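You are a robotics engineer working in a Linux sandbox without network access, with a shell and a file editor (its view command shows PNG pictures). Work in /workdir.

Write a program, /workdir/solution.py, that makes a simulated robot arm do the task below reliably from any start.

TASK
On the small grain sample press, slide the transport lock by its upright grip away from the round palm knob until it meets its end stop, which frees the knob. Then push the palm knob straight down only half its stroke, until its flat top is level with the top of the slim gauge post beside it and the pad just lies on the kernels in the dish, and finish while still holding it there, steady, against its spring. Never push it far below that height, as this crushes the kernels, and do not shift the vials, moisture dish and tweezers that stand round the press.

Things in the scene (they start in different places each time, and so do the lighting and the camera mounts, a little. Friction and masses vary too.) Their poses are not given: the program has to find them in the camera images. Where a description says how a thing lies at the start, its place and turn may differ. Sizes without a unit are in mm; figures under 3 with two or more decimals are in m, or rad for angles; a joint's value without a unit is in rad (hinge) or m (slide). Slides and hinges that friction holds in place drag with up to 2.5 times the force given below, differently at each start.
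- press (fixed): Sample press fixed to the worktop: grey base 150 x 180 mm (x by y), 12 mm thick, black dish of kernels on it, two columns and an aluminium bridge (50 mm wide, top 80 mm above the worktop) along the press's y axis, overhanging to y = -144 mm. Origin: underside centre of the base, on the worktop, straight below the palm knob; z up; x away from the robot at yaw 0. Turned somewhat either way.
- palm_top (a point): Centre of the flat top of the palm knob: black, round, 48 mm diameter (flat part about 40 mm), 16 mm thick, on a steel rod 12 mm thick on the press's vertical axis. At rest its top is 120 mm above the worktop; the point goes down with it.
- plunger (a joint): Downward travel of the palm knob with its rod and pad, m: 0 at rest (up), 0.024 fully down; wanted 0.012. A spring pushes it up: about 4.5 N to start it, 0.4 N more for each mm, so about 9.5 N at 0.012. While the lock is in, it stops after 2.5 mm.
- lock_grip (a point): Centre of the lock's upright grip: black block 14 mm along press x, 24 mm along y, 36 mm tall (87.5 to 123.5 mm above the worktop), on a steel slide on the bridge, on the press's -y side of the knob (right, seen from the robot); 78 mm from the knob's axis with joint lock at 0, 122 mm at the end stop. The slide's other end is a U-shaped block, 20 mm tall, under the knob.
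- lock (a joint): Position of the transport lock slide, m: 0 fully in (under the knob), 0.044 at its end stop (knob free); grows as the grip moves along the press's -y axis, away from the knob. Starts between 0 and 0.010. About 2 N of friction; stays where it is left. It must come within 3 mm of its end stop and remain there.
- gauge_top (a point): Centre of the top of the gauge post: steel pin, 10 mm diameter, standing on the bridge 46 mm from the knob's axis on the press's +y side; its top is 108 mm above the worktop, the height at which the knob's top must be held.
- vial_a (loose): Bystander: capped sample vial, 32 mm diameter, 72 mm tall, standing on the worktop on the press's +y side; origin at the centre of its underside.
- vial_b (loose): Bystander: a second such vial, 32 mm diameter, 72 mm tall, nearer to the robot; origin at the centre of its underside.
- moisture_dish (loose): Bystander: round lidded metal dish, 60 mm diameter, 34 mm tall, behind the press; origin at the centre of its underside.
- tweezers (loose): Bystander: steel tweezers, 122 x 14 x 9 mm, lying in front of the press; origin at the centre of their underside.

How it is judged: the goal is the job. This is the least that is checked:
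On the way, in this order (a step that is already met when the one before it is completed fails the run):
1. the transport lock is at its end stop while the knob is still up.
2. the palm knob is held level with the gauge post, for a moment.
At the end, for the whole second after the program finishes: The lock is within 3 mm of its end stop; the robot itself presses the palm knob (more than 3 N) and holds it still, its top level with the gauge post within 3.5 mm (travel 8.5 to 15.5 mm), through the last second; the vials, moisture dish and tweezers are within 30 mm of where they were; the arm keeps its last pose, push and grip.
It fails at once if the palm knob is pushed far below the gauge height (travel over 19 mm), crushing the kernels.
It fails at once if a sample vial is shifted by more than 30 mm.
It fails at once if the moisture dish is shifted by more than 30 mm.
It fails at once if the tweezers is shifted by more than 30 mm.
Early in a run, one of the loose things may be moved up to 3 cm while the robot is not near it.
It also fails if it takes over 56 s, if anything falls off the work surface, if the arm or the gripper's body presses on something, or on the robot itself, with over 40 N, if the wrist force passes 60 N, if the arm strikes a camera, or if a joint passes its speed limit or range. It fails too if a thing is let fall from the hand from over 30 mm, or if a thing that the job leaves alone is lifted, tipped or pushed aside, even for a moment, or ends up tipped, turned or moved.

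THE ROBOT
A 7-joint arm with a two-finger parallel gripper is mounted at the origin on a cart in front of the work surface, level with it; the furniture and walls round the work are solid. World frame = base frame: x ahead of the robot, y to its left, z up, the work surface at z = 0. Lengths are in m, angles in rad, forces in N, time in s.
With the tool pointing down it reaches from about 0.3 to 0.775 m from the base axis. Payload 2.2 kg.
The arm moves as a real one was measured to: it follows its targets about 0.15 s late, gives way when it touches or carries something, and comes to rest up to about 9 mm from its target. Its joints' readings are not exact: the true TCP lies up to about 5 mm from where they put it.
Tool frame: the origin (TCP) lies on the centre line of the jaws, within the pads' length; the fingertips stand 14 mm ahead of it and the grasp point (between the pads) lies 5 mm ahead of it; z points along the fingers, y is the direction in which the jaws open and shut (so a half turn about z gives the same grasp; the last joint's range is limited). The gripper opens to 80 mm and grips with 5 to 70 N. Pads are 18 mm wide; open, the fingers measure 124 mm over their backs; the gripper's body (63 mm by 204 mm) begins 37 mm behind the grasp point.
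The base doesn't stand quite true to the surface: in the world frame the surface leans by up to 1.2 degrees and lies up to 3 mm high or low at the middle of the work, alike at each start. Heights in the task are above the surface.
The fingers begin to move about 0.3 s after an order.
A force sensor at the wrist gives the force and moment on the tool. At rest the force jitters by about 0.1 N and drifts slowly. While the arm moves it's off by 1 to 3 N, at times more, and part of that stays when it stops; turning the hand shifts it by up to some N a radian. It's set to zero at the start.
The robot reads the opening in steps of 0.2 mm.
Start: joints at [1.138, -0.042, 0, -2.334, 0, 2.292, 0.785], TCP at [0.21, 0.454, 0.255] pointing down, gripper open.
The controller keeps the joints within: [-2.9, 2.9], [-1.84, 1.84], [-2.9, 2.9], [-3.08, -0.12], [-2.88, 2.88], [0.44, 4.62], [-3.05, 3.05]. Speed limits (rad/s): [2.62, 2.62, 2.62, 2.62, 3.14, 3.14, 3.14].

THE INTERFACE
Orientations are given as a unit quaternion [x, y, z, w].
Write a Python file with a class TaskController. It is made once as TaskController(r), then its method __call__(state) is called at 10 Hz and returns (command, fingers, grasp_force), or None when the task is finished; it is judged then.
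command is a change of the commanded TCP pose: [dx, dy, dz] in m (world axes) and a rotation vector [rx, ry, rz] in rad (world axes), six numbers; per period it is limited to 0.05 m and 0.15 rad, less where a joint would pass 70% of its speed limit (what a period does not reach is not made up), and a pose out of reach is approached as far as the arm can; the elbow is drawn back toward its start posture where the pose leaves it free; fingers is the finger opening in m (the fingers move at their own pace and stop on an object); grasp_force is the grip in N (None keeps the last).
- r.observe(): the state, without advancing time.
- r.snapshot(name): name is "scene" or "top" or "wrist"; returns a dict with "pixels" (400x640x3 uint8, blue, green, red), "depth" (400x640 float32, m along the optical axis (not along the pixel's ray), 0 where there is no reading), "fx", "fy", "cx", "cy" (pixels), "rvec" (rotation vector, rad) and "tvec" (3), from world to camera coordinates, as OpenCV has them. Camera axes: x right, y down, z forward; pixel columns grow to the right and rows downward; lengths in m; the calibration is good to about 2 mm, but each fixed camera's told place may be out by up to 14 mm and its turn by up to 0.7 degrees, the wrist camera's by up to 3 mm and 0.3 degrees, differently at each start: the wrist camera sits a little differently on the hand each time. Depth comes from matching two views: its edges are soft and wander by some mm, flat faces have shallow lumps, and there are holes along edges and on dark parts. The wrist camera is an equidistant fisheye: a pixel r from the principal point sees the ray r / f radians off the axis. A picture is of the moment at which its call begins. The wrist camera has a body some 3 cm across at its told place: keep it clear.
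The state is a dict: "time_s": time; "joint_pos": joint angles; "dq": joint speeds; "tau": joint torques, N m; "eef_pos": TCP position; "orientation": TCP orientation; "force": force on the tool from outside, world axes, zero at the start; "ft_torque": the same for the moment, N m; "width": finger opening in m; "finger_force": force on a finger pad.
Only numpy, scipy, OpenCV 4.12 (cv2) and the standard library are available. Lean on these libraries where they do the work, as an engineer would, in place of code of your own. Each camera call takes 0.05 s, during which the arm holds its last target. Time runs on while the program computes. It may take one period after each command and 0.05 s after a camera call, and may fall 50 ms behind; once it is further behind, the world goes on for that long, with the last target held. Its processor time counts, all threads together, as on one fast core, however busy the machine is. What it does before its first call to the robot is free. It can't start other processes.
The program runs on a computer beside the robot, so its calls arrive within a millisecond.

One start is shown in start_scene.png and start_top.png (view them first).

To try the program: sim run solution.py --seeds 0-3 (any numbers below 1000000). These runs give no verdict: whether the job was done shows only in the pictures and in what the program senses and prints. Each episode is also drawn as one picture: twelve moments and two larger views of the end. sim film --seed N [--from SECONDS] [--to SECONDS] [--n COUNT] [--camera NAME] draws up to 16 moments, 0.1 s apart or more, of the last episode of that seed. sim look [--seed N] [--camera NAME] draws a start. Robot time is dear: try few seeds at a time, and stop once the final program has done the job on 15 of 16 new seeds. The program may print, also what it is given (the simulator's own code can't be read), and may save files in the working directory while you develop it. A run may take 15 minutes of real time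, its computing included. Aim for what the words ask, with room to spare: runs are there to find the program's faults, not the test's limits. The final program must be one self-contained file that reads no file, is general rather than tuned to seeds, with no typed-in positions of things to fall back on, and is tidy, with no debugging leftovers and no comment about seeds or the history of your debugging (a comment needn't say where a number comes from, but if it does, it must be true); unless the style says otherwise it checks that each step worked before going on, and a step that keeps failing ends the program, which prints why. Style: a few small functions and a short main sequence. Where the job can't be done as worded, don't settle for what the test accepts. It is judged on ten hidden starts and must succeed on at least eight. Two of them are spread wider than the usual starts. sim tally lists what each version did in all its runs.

View /workdir/start_scene.png

View /workdir/start_top.png

```bash
cd /workdir; ls -la; sim --help; sim run --help; sim look --help; sim film --help; python3 -c "import cv2,scipy,numpy;print(cv2.__version__,scipy.__version__,numpy.__version__)"; nproc
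```

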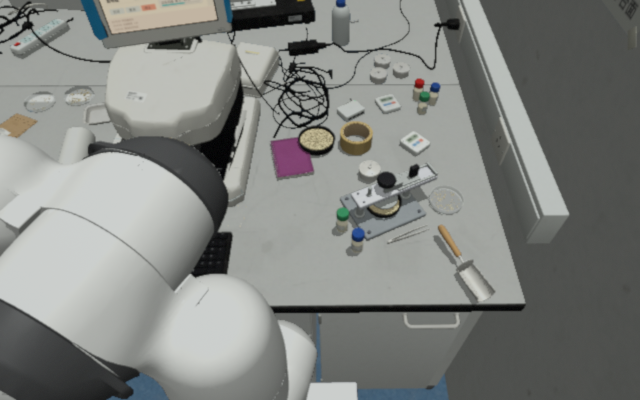

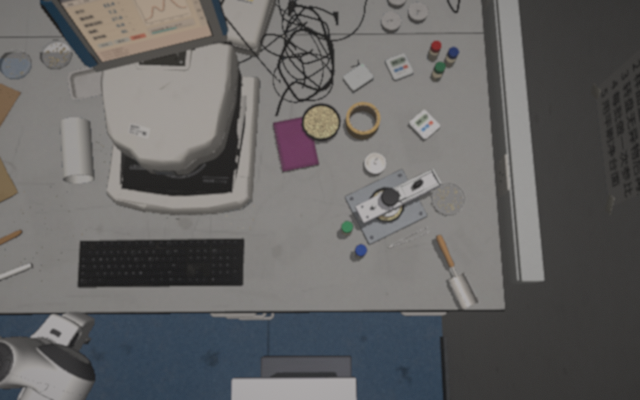

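```text
total 560
drwxr-xr-x  3 agent agent   4096 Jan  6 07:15 .
drwxr-xr-x 23 root  root    4096 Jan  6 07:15 ..
drwxr-xr-x  2 agent agent   4096 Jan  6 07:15 pics
-rw-r--r--  1 agent agent 279860 Jan  1  1970 start_scene.png
-rw-r--r--  1 agent agent 278477 Jan  1  1970 start_top.png
usage: sim [-h] {run,look,film,tally} ...

positional arguments:
  {run,look,film,tally}

options:
  -h, --help            show this help message and exit
usage: sim run [-h] [--seeds SEEDS] [--film] program

positional arguments:
  program

options:
  -h, --help     show this help message and exit
  --seeds SEEDS
  --film
usage: sim look [-h] [--seed SEED] [--camera CAMERA]

options:
  -h, --help       show this help message and exit
  --seed SEED
  --camera CAMERA
usage: sim film [-h] [--seed SEED] [--from START] [--to STOP] [--n N]
                [--camera CAMERA]

options:
  -h, --help       show this help message and exit
  --seed SEED
  --from START
  --to STOP
  --n N
  --camera CAMERA
4.12.0 1.16.1 2.3.5
4
```

```bash
cd /workdir; sim look --seed 1 --camera top; sim look --seed 2 --camera top;  sim look --seed 0 --camera wrist; ls pics; sim tally
```

```text
picture: /workdir/pics/look_1.png
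picture: /workdir/pics/look_2.png
picture: /workdir/pics/look_3.png
look_1.png
look_2.png
look_3.png
no runs yet
```

View /workdir/pics/look_1.png

View /workdir/pics/look_2.png

View /workdir/pics/look_3.png

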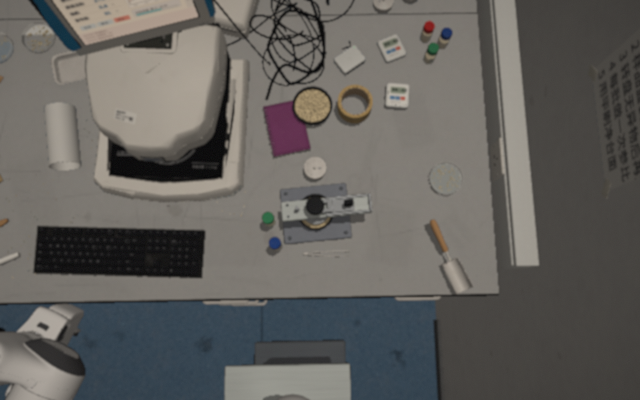

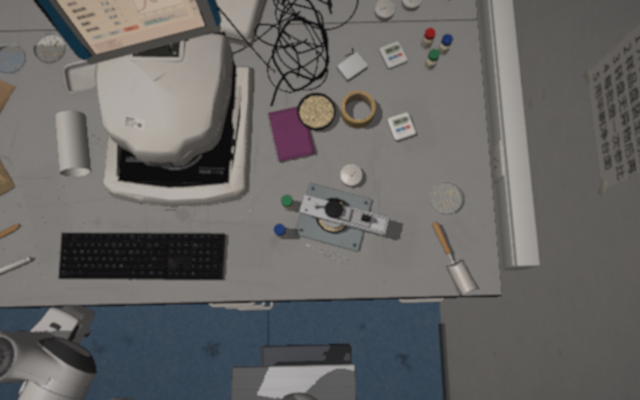

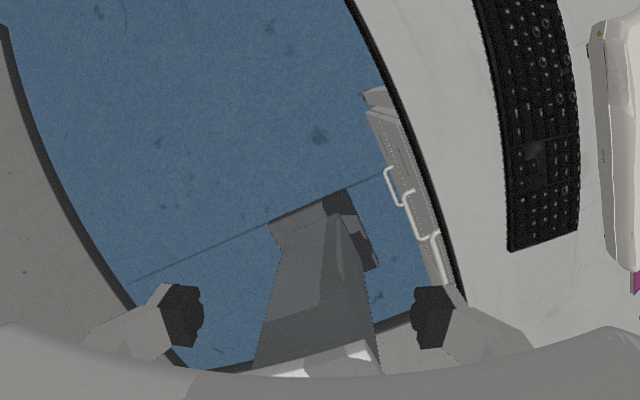

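```bash
cd /workdir; mkdir -p dev data; cat > dev/grab.py <<'E'
import pickle, time, numpy as np
class TaskController:
    def __init__(s, r): s.r=r
    def __call__(s, st):
        d={n:s.r.snapshot(n) for n in ("top","scene","wrist")}; d['st']=st
        pickle.dump(d,open('/workdir/data/start_%d.pkl'%(time.time()*1000),'wb'))
        print(st)
        for n in ("top","scene","wrist"): print(n,{k:v for k,v in d[n].items() if k not in('pixels','depth')})
        return None
E
sim run dev/grab.py --seeds 0-2; ls data
```

```text
seed 0: ran (1.45 s)
  peaks (forces smoothed over 0.04 s; joint_speed as a share of its limit): {'wrist_N': 0.04, 'joint_speed': 0.0}
  printed:
    {'time_s': 0.0, 'joint_pos': array([ 1.13789145e+00, -4.24284970e-02,  1.16308215e-04, -2.33531921e+00,
            1.59281157e-08,  2.29218945e+00,  7.85416362e-01]), 'dq': array([-0.00143548, -0.00029754, -0.00117265, -0.00030172,  0.0004831 ,
            0.00236181,  0.00030952]), 'tau': array([  0.26911761, -26.63741772,   0.27260166,  20.96147923,
             0.46269094,   2.33673938,   0.04149675]), 'eef_pos': array([0.20952185, 0.45350901, 0.25465536]), 'orientation': array([ 8.42443291e-01,  5.38784909e-01, -2.94060723e-04,  1.90995576e-04]), 'force': array([0., 0., 0.]), 'ft_torque': array([-0.00138854, -0.00089816, -0.00208858]), 'finger_force': 0.0, 'width': 0.080514}
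    top {'fx': 539.9287273655596, 'fy': 539.9287273655596, 'cx': 326.1468242531743, 'cy': 208.96365954243055, 'rvec': array([ 2.09875103, -2.11879487,  0.23451336]), 'tvec': array([-0.0776429 ,  0.5735885 ,  1.33452035])}
    scene {'fx': 452.9933272319073, 'fy': 452.9933272319073, 'cx': 329.1546437120041, 'cy': 204.811481522674, 'rvec': array([ 1.77219576, -1.86955944,  0.64525533]), 'tvec': array([-0.08974407,  0.47179088,  0.82765952])}
    wrist {'fx': 309.70691628693146, 'fy': 309.70691628693146, 'cx': 317.9901331175221, 'cy': 201.32970720186646, 'rvec': array([-2.75288644,  0.6057365 ,  0.10003944]), 'tvec': array([-0.00583784,  0.43031323,  0.49889636])}
seed 1: ran (1.45 s)
  peaks (forces smoothed over 0.04 s; joint_speed as a share of its limit): {'wrist_N': 0.04, 'joint_speed': 0.0}
  printed:
    {'time_s': 0.0, 'joint_pos': array([ 1.13790184e+00, -4.24189695e-02,  1.01809914e-04, -2.33532956e+00,
            2.95270198e-06,  2.29221694e+00,  7.85395814e-01]), 'dq': array([-0.00121825,  0.00025414,  0.00166152,  0.0009834 ,  0.00066957,
            0.00123422,  0.00073511]), 'tau': array([  0.27313154, -26.60755028,   0.28696003,  20.99703308,
             0.48929648,   2.34821057,   0.04102911]), 'eef_pos': array([0.20952374, 0.45350902, 0.25464856]), 'orientation': array([ 8.42439381e-01,  5.38791026e-01, -2.91612075e-04,  1.87750452e-04]), 'force': array([0., 0., 0.]), 'ft_torque': array([ 0.00206103, -0.00471555,  0.00139514]), 'finger_force': 0.0, 'width': 0.080514}
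    top {'fx': 539.9287273655596, 'fy': 539.9287273655596, 'cx': 326.1468242531743, 'cy': 208.96365954243055, 'rvec': array([ 2.10066284, -2.14020035,  0.20904229]), 'tvec': array([-0.07903739,  0.53176388,  1.33857869])}
    scene {'fx': 452.9933272319073, 'fy': 452.9933272319073, 'cx': 329.1546437120041, 'cy': 204.811481522674, 'rvec': array([ 1.80590518, -1.81549496,  0.66377231]), 'tvec': array([-0.07956714,  0.49443901,  0.80361994])}
    wrist {'fx': 309.70691628693146, 'fy': 309.70691628693146, 'cx': 317.9901331175221, 'cy': 201.32970720186646, 'rvec': array([-2.75288644,  0.6057365 ,  0.10003944]), 'tvec': array([-0.00583788,  0.43031329,  0.49889609])}
seed 2: ran (1.45 s)
  peaks (forces smoothed over 0.04 s; joint_speed as a share of its limit): {'wrist_N': 0.04, 'joint_speed': 0.0}
  printed:
    {'time_s': 0.0, 'joint_pos': array([ 1.13791584e+00, -4.24186136e-02,  1.08496272e-04, -2.33532018e+00,
           -8.35801837e-06,  2.29222528e+00,  7.85402742e-01]), 'dq': array([ 0.00097606,  0.00084684,  0.00094786, -0.0013847 ,  0.00048619,
            0.00047625,  0.00027591]), 'tau': array([ 2.68578791e-01, -2.66349652e+01,  2.42320766e-01,  2.09611534e+01,
            4.70873443e-01,  2.33876644e+00,  9.19038306e-03]), 'eef_pos': array([0.20951764, 0.4535178 , 0.25465316]), 'orientation': array([ 8.42433667e-01,  5.38799965e-01, -2.81932110e-04,  1.86772433e-04]), 'force': array([0., 0., 0.]), 'ft_torque': array([ 0.00051906,  0.00270799, -0.00147487]), 'finger_force': 0.0, 'width': 0.080514}
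    top {'fx': 539.9287273655596, 'fy': 539.9287273655596, 'cx': 326.1468242531743, 'cy': 208.96365954243055, 'rvec': array([ 2.07730514, -2.13316512,  0.22395414]), 'tvec': array([-0.07749564,  0.56308006,  1.36544931])}
    scene {'fx': 452.9933272319073, 'fy': 452.9933272319073, 'cx': 329.1546437120041, 'cy': 204.811481522674, 'rvec': array([ 1.80673312, -1.83143106,  0.65930286]), 'tvec': array([-0.09667864,  0.46902281,  0.82980885])}
    wrist {'fx': 309.70691628693146, 'fy': 309.70691628693146, 'cx': 317.9901331175221, 'cy': 201.32970720186646, 'rvec': array([-2.75288644,  0.6057365 ,  0.10003944]), 'tvec': array([-0.00583907,  0.43031349,  0.49889636])}
3 run
start_1799219794383.pkl
start_1799219794410.pkl
start_1799219794457.pkl
```

```bash
cd /workdir; cat > dev/v1.py <<'E'
import pickle,glob,numpy as np,cv2
from scipy.spatial.transform import Rotation as Rot
def cloud(s,fish=False):
    v,u=np.mgrid[:400,:640]; x=(u-s['cx'])/s['fx']; y=(v-s['cy'])/s['fy']
    if fish:
        r=np.hypot(x,y); k=np.tan(np.minimum(r,1.5))/np.maximum(r,1e-9); x=x*k;y=y*k
    d=s['depth']; P=np.dstack([x*d,y*d,d]); R=cv2.Rodrigues(s['rvec'])[0]
    return (P-s['tvec'])@R
if __name__=='__main__':
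  rows=[]
  for f in sorted(glob.glob('data/start*')):
    d=pickle.load(open(f,'rb')); row=[]
    for n in('top','scene'):
        s=d[n];P=cloud(s); R=cv2.Rodrigues(s['rvec'])[0]; print(n,-R.T@s['tvec'])
        h=cv2.applyColorMap(np.clip((P[...,2]+.02)/.16*255,0,255).astype('u1'),cv2.COLORMAP_TURBO);h[s['depth']==0]=0
        c=(slice(110,290),slice(260,480))
        row+=[cv2.resize(a[c],None,fx=2,fy=2,interpolation=0) for a in(s['pixels'],h)]
    rows.append(np.hstack(row))
    s=d['wrist'];R=cv2.Rodrigues(s['rvec'])[0];st=d['st'];Rt=Rot.from_quat(st['orientation']).as_matrix()
    print(Rt.T@(-R.T@s['tvec']-st['eef_pos']),'\n',Rt.T@R.T,'\n',Rt)
  cv2.imwrite('pics/a.png',np.vstack(rows))
  P=cloud(d['top']);h=cv2.applyColorMap(np.clip((P[...,2]+.02)/.5*255,0,255).astype('u1'),cv2.COLORMAP_TURBO)
  cv2.imwrite('pics/b.png',h); print(P[208,333],P[100,170],P[30,130],P[200,520],P[280,400])
E
python3 dev/v1.py
```

View /workdir/pics/a.png

View /workdir/pics/b.png

```text
top [ 0.27203302 -0.075387    1.42698689]
scene [-0.16497195 -0.104264    0.93678929]
[ 0.06871807  0.00592159 -0.07863836] 
 [[-3.11823506e-04 -9.46670482e-01 -3.22203200e-01]
 [ 9.99999905e-01 -3.93145111e-04  1.87320906e-04]
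 [-3.04003785e-04 -3.22203111e-01  9.46670515e-01]] 
 [[ 4.19421471e-01  9.07791576e-01 -2.89647899e-04]
 [ 9.07791352e-01 -4.19421571e-01 -6.38676843e-04]
 [-7.01270035e-04  4.93492291e-06 -9.99999754e-01]]
top [ 0.26203176 -0.08309231  1.41606768]
scene [-0.14528713 -0.08355803  0.93194183]
[ 0.06871776  0.0059207  -0.07864436] 
 [[-3.26341590e-04 -9.46668020e-01 -3.22210418e-01]
 [ 9.99999900e-01 -4.07801047e-04  1.85315709e-04]
 [-3.06830201e-04 -3.22210326e-01  9.46668058e-01]] 
 [[ 4.19408292e-01  9.07797665e-01 -2.89014474e-04]
 [ 9.07797446e-01 -4.19408391e-01 -6.30572687e-04]
 [-6.93647509e-04  2.10081202e-06 -9.99999759e-01]]
top [ 0.25491132 -0.09432255  1.45383631]
scene [-0.17220705 -0.09811619  0.93735256]
[ 0.06871386  0.00593326 -0.07863872] 
 [[-3.47551450e-04 -9.46662416e-01 -3.22226860e-01]
 [ 9.99999895e-01 -4.25052204e-04  1.70158170e-04]
 [-2.98045581e-04 -3.22226767e-01  9.46662465e-01]] 
 [[ 4.19389037e-01  9.07806566e-01 -2.73752242e-04]
 [ 9.07806355e-01 -4.19389127e-01 -6.18496793e-04]
 [-6.76284163e-04  1.08767499e-05 -9.99999771e-01]]
[ 0.54845279 -0.10981136  0.12629812] [0.7762538  0.2603702  0.29486945] [0.8869007  0.31623055 0.41132169] [ 0.52346659 -0.52848329  0.27059678] [ 0.37379211 -0.28434595  0.00448059]
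```

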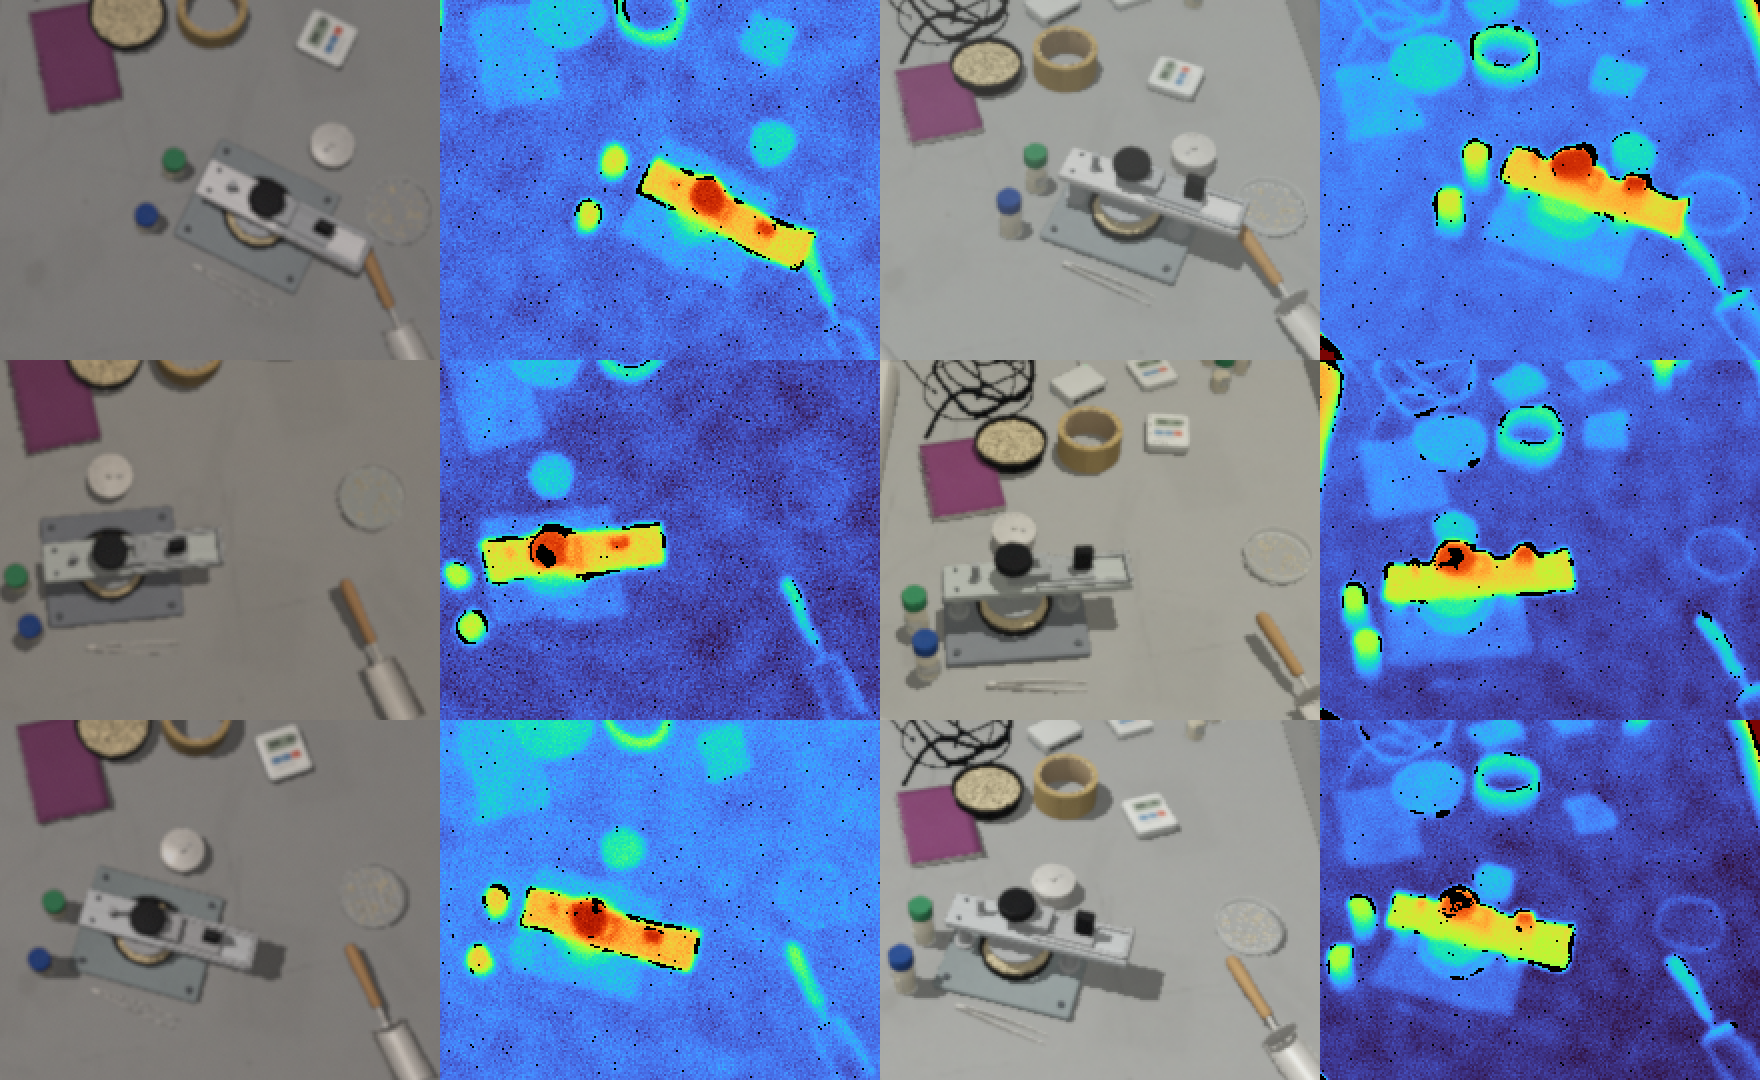

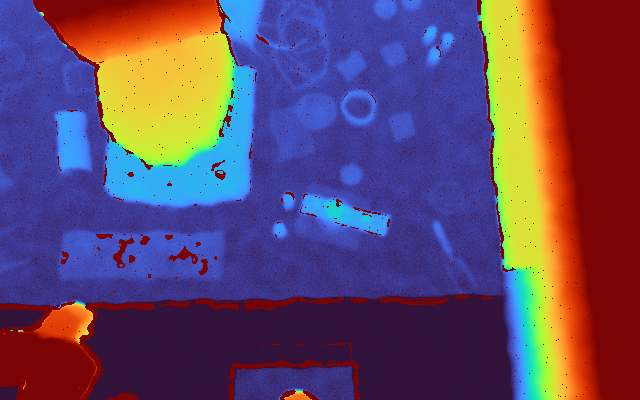

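```bash
cd /workdir; cat > dev/common.py <<'E'
import numpy as np, cv2
from scipy.spatial.transform import Rotation as Rot
def cloud(s,fish=False):
    v,u=np.mgrid[:400,:640]; x=(u-s['cx'])/s['fx']; y=(v-s['cy'])/s['fy']
    if fish:
        r=np.hypot(x,y); k=np.tan(np.minimum(r,1.5))/np.maximum(r,1e-9); x=x*k;y=y*k
    d=s['depth']; P=np.dstack([x*d,y*d,d]); R=cv2.Rodrigues(s['rvec'])[0]
    return (P-s['tvec'])@R
def coarse(s):
    P=cloud(s); ok=(s['depth']>0)&(np.hypot(P[...,0],P[...,1])<.85)&(P[...,0]>.25)
    Q=P[ok&(abs(P[...,2])<.04)][::7]; A=np.c_[Q[:,:2],np.ones(len(Q))]; k=np.ones(len(Q),bool)
    for t in(.015,.008,.005,.005):
        c=np.linalg.lstsq(A[k],Q[k,2],rcond=None)[0]; k=abs(A@c-Q[:,2])<t
    h=P[...,2]-P[...,:2]@c[:2]-c[2]
    m=(ok&(h>.06)&(h<.14)).astype('u1'); n,lab,st,_=cv2.connectedComponentsWithStats(m)
    out=[]
    for i in range(1,n):
        if st[i,4]<300: continue
        xy=P[lab==i][:,:2].astype('f4'); (cx,cy),(a,b),ang=cv2.minAreaRect(xy*1000)
        if a>b: a,b,ang=b,a,ang+90
        ang=(ang+90)%180-90
        out.append((cx,cy,a,b,ang))
    return c,out
E
cat > dev/t.py <<'E'
import sys,pickle,glob;sys.path.insert(0,'dev')
from common import *
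for f in sorted(glob.glob('data/start*')):
    d=pickle.load(open(f,'rb'))
    for n in('top','scene'):
        c,o=coarse(d[n]);print(n,c.round(4));print(np.round(o,1))
E
python3 dev/t.py
cat dev/common.py > dev/ex1.py; cat >> dev/ex1.py <<'E'
import pickle,time
def down(yaw): return Rot.from_euler('z',yaw)*Rot.from_euler('x',np.pi)
class TaskController:
    def __init__(s,r): s.r=r; s.g=None; s.log=[]; s.snaps=[]; s.w=.08
    def __call__(s,st):
        s.st=st
        if s.g is None: s.p=st['eef_pos'].copy(); s.R=Rot.from_quat(st['orientation']); s.g=s.main()
        s.log.append(dict(st,cmd=s.p.copy()))
        c=next(s.g,None)
        if c is None:
            pickle.dump((s.log,s.snaps),open('/workdir/data/ex1_%d.pkl'%(time.time()*1000),'wb')); return None
        return c,s.w,20
    def step(s,p,R):
        c=np.r_[p-s.p,(R*s.R.inv()).as_rotvec()]; s.p=np.array(p);s.R=R; return c
    def move(s,p,R,T):
        p0,R0=s.p.copy(),s.R; rv=(R*R0.inv()).as_rotvec(); n=int(T*10)
        for i in range(1,n+1):
            u=(1-np.cos(np.pi*i/n))/2
            yield s.step(p0+(p-p0)*u,Rot.from_rotvec(rv*u)*R0)
    def wait(s,n):
        for _ in range(n): yield np.zeros(6)
    def snap(s): s.snaps.append((s.r.snapshot('wrist'),s.st))
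    def main(s):
        c,o=coarse(s.r.snapshot('top'))
        b=min(o,key=lambda b:abs(b[2]-50)+abs(b[3]-220)); print(b)
        yaw=np.radians(b[4]); ex=np.array([np.cos(yaw),np.sin(yaw),0]); ey=np.array([-ex[1],ex[0],0])
        m=np.array([b[0]/1e3,b[1]/1e3,0]); R=down(yaw)
        yield from s.move(m-ex*.05+[0,0,.27],R,3.5); yield from s.wait(10); s.snap()
        yield from s.move(m-ex*.05+[0,0,.20],R,1); yield from s.wait(10); s.snap()
        yield from s.move(m+[0,0,.20],R,1); yield from s.wait(10); s.snap()
        yield from s.move(m-ex*.03+[0,0,.17],R,1); yield from s.wait(10); s.snap()
        for d in ([0,0,1],[0,0,-1],[0,1,0],[0,-1,0]):
            for _ in range(15): yield s.step(s.p+np.array(d)*.001,R)
            yield from s.wait(8)
E
sim run dev/ex1.py --seeds 0-1
```

```text
top [ 0.0122 -0.0017 -0.0054]
[[ 670.2  267.2  227.6  435.1   20.3]
 [ 551.7 -282.    60.2  227.6  -29.3]
 [ 321.9 -556.6   35.7  139.2  -77.1]]
scene [ 0.0094  0.0057 -0.0009]
[[ 697.1  152.8  107.   298.9   86.4]
 [ 442.4 -548.1   34.4  384.7  -89.2]
 [ 539.4 -282.    71.6  232.2  -27.9]]
top [ 0.0088  0.0068 -0.0095]
[[ 654.4  279.5  243.8  443.7   22.1]
 [ 534.3  -89.2   58.   229.7    4.5]
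 [ 309.9 -542.1   14.5  117.4  -82.6]]
scene [ 0.0156  0.0053 -0.0147]
[[ 727.1  155.8  101.2  229.2  -89.7]
 [ 449.7 -544.7   37.6  399.4  -89.7]
 [ 571.2 -105.8   96.5  231.2    5.2]]
top [ 0.0191  0.002  -0.0038]
[[ 668.5  270.6  228.5  430.1   20.5]
 [ 543.4 -138.9   61.4  228.   -19.8]
 [ 317.3 -557.9   10.1  132.7  -85.9]]
scene [ 0.015   0.0076 -0.0173]
[[ 700.7  178.9  121.9  289.2   84.9]
 [ 451.3 -533.9   36.6  402.7  -89.3]
 [ 534.2 -127.9   71.8  232.5  -16.1]]
seed 0: ran (21.25 s)
  peaks (forces smoothed over 0.04 s; joint_speed as a share of its limit): {'wrist_N': 0.62, 'joint_speed': 0.24}
  printed:
    (551.7138671875, -281.99700927734375, 60.24522399902344, 227.5764617919922, -29.307281494140625)
seed 1: ran (21.25 s)
  peaks (forces smoothed over 0.04 s; joint_speed as a share of its limit): {'wrist_N': 0.5, 'joint_speed': 0.18}
  printed:
    (534.3135375976562, -89.19490051269531, 58.03087615966797, 229.68124389648438, 4.475825309753418)
seed 0 drawn, picture: /workdir/pics/film_5_0.png
seed 1 drawn, picture: /workdir/pics/film_5_1.png
2 run
```

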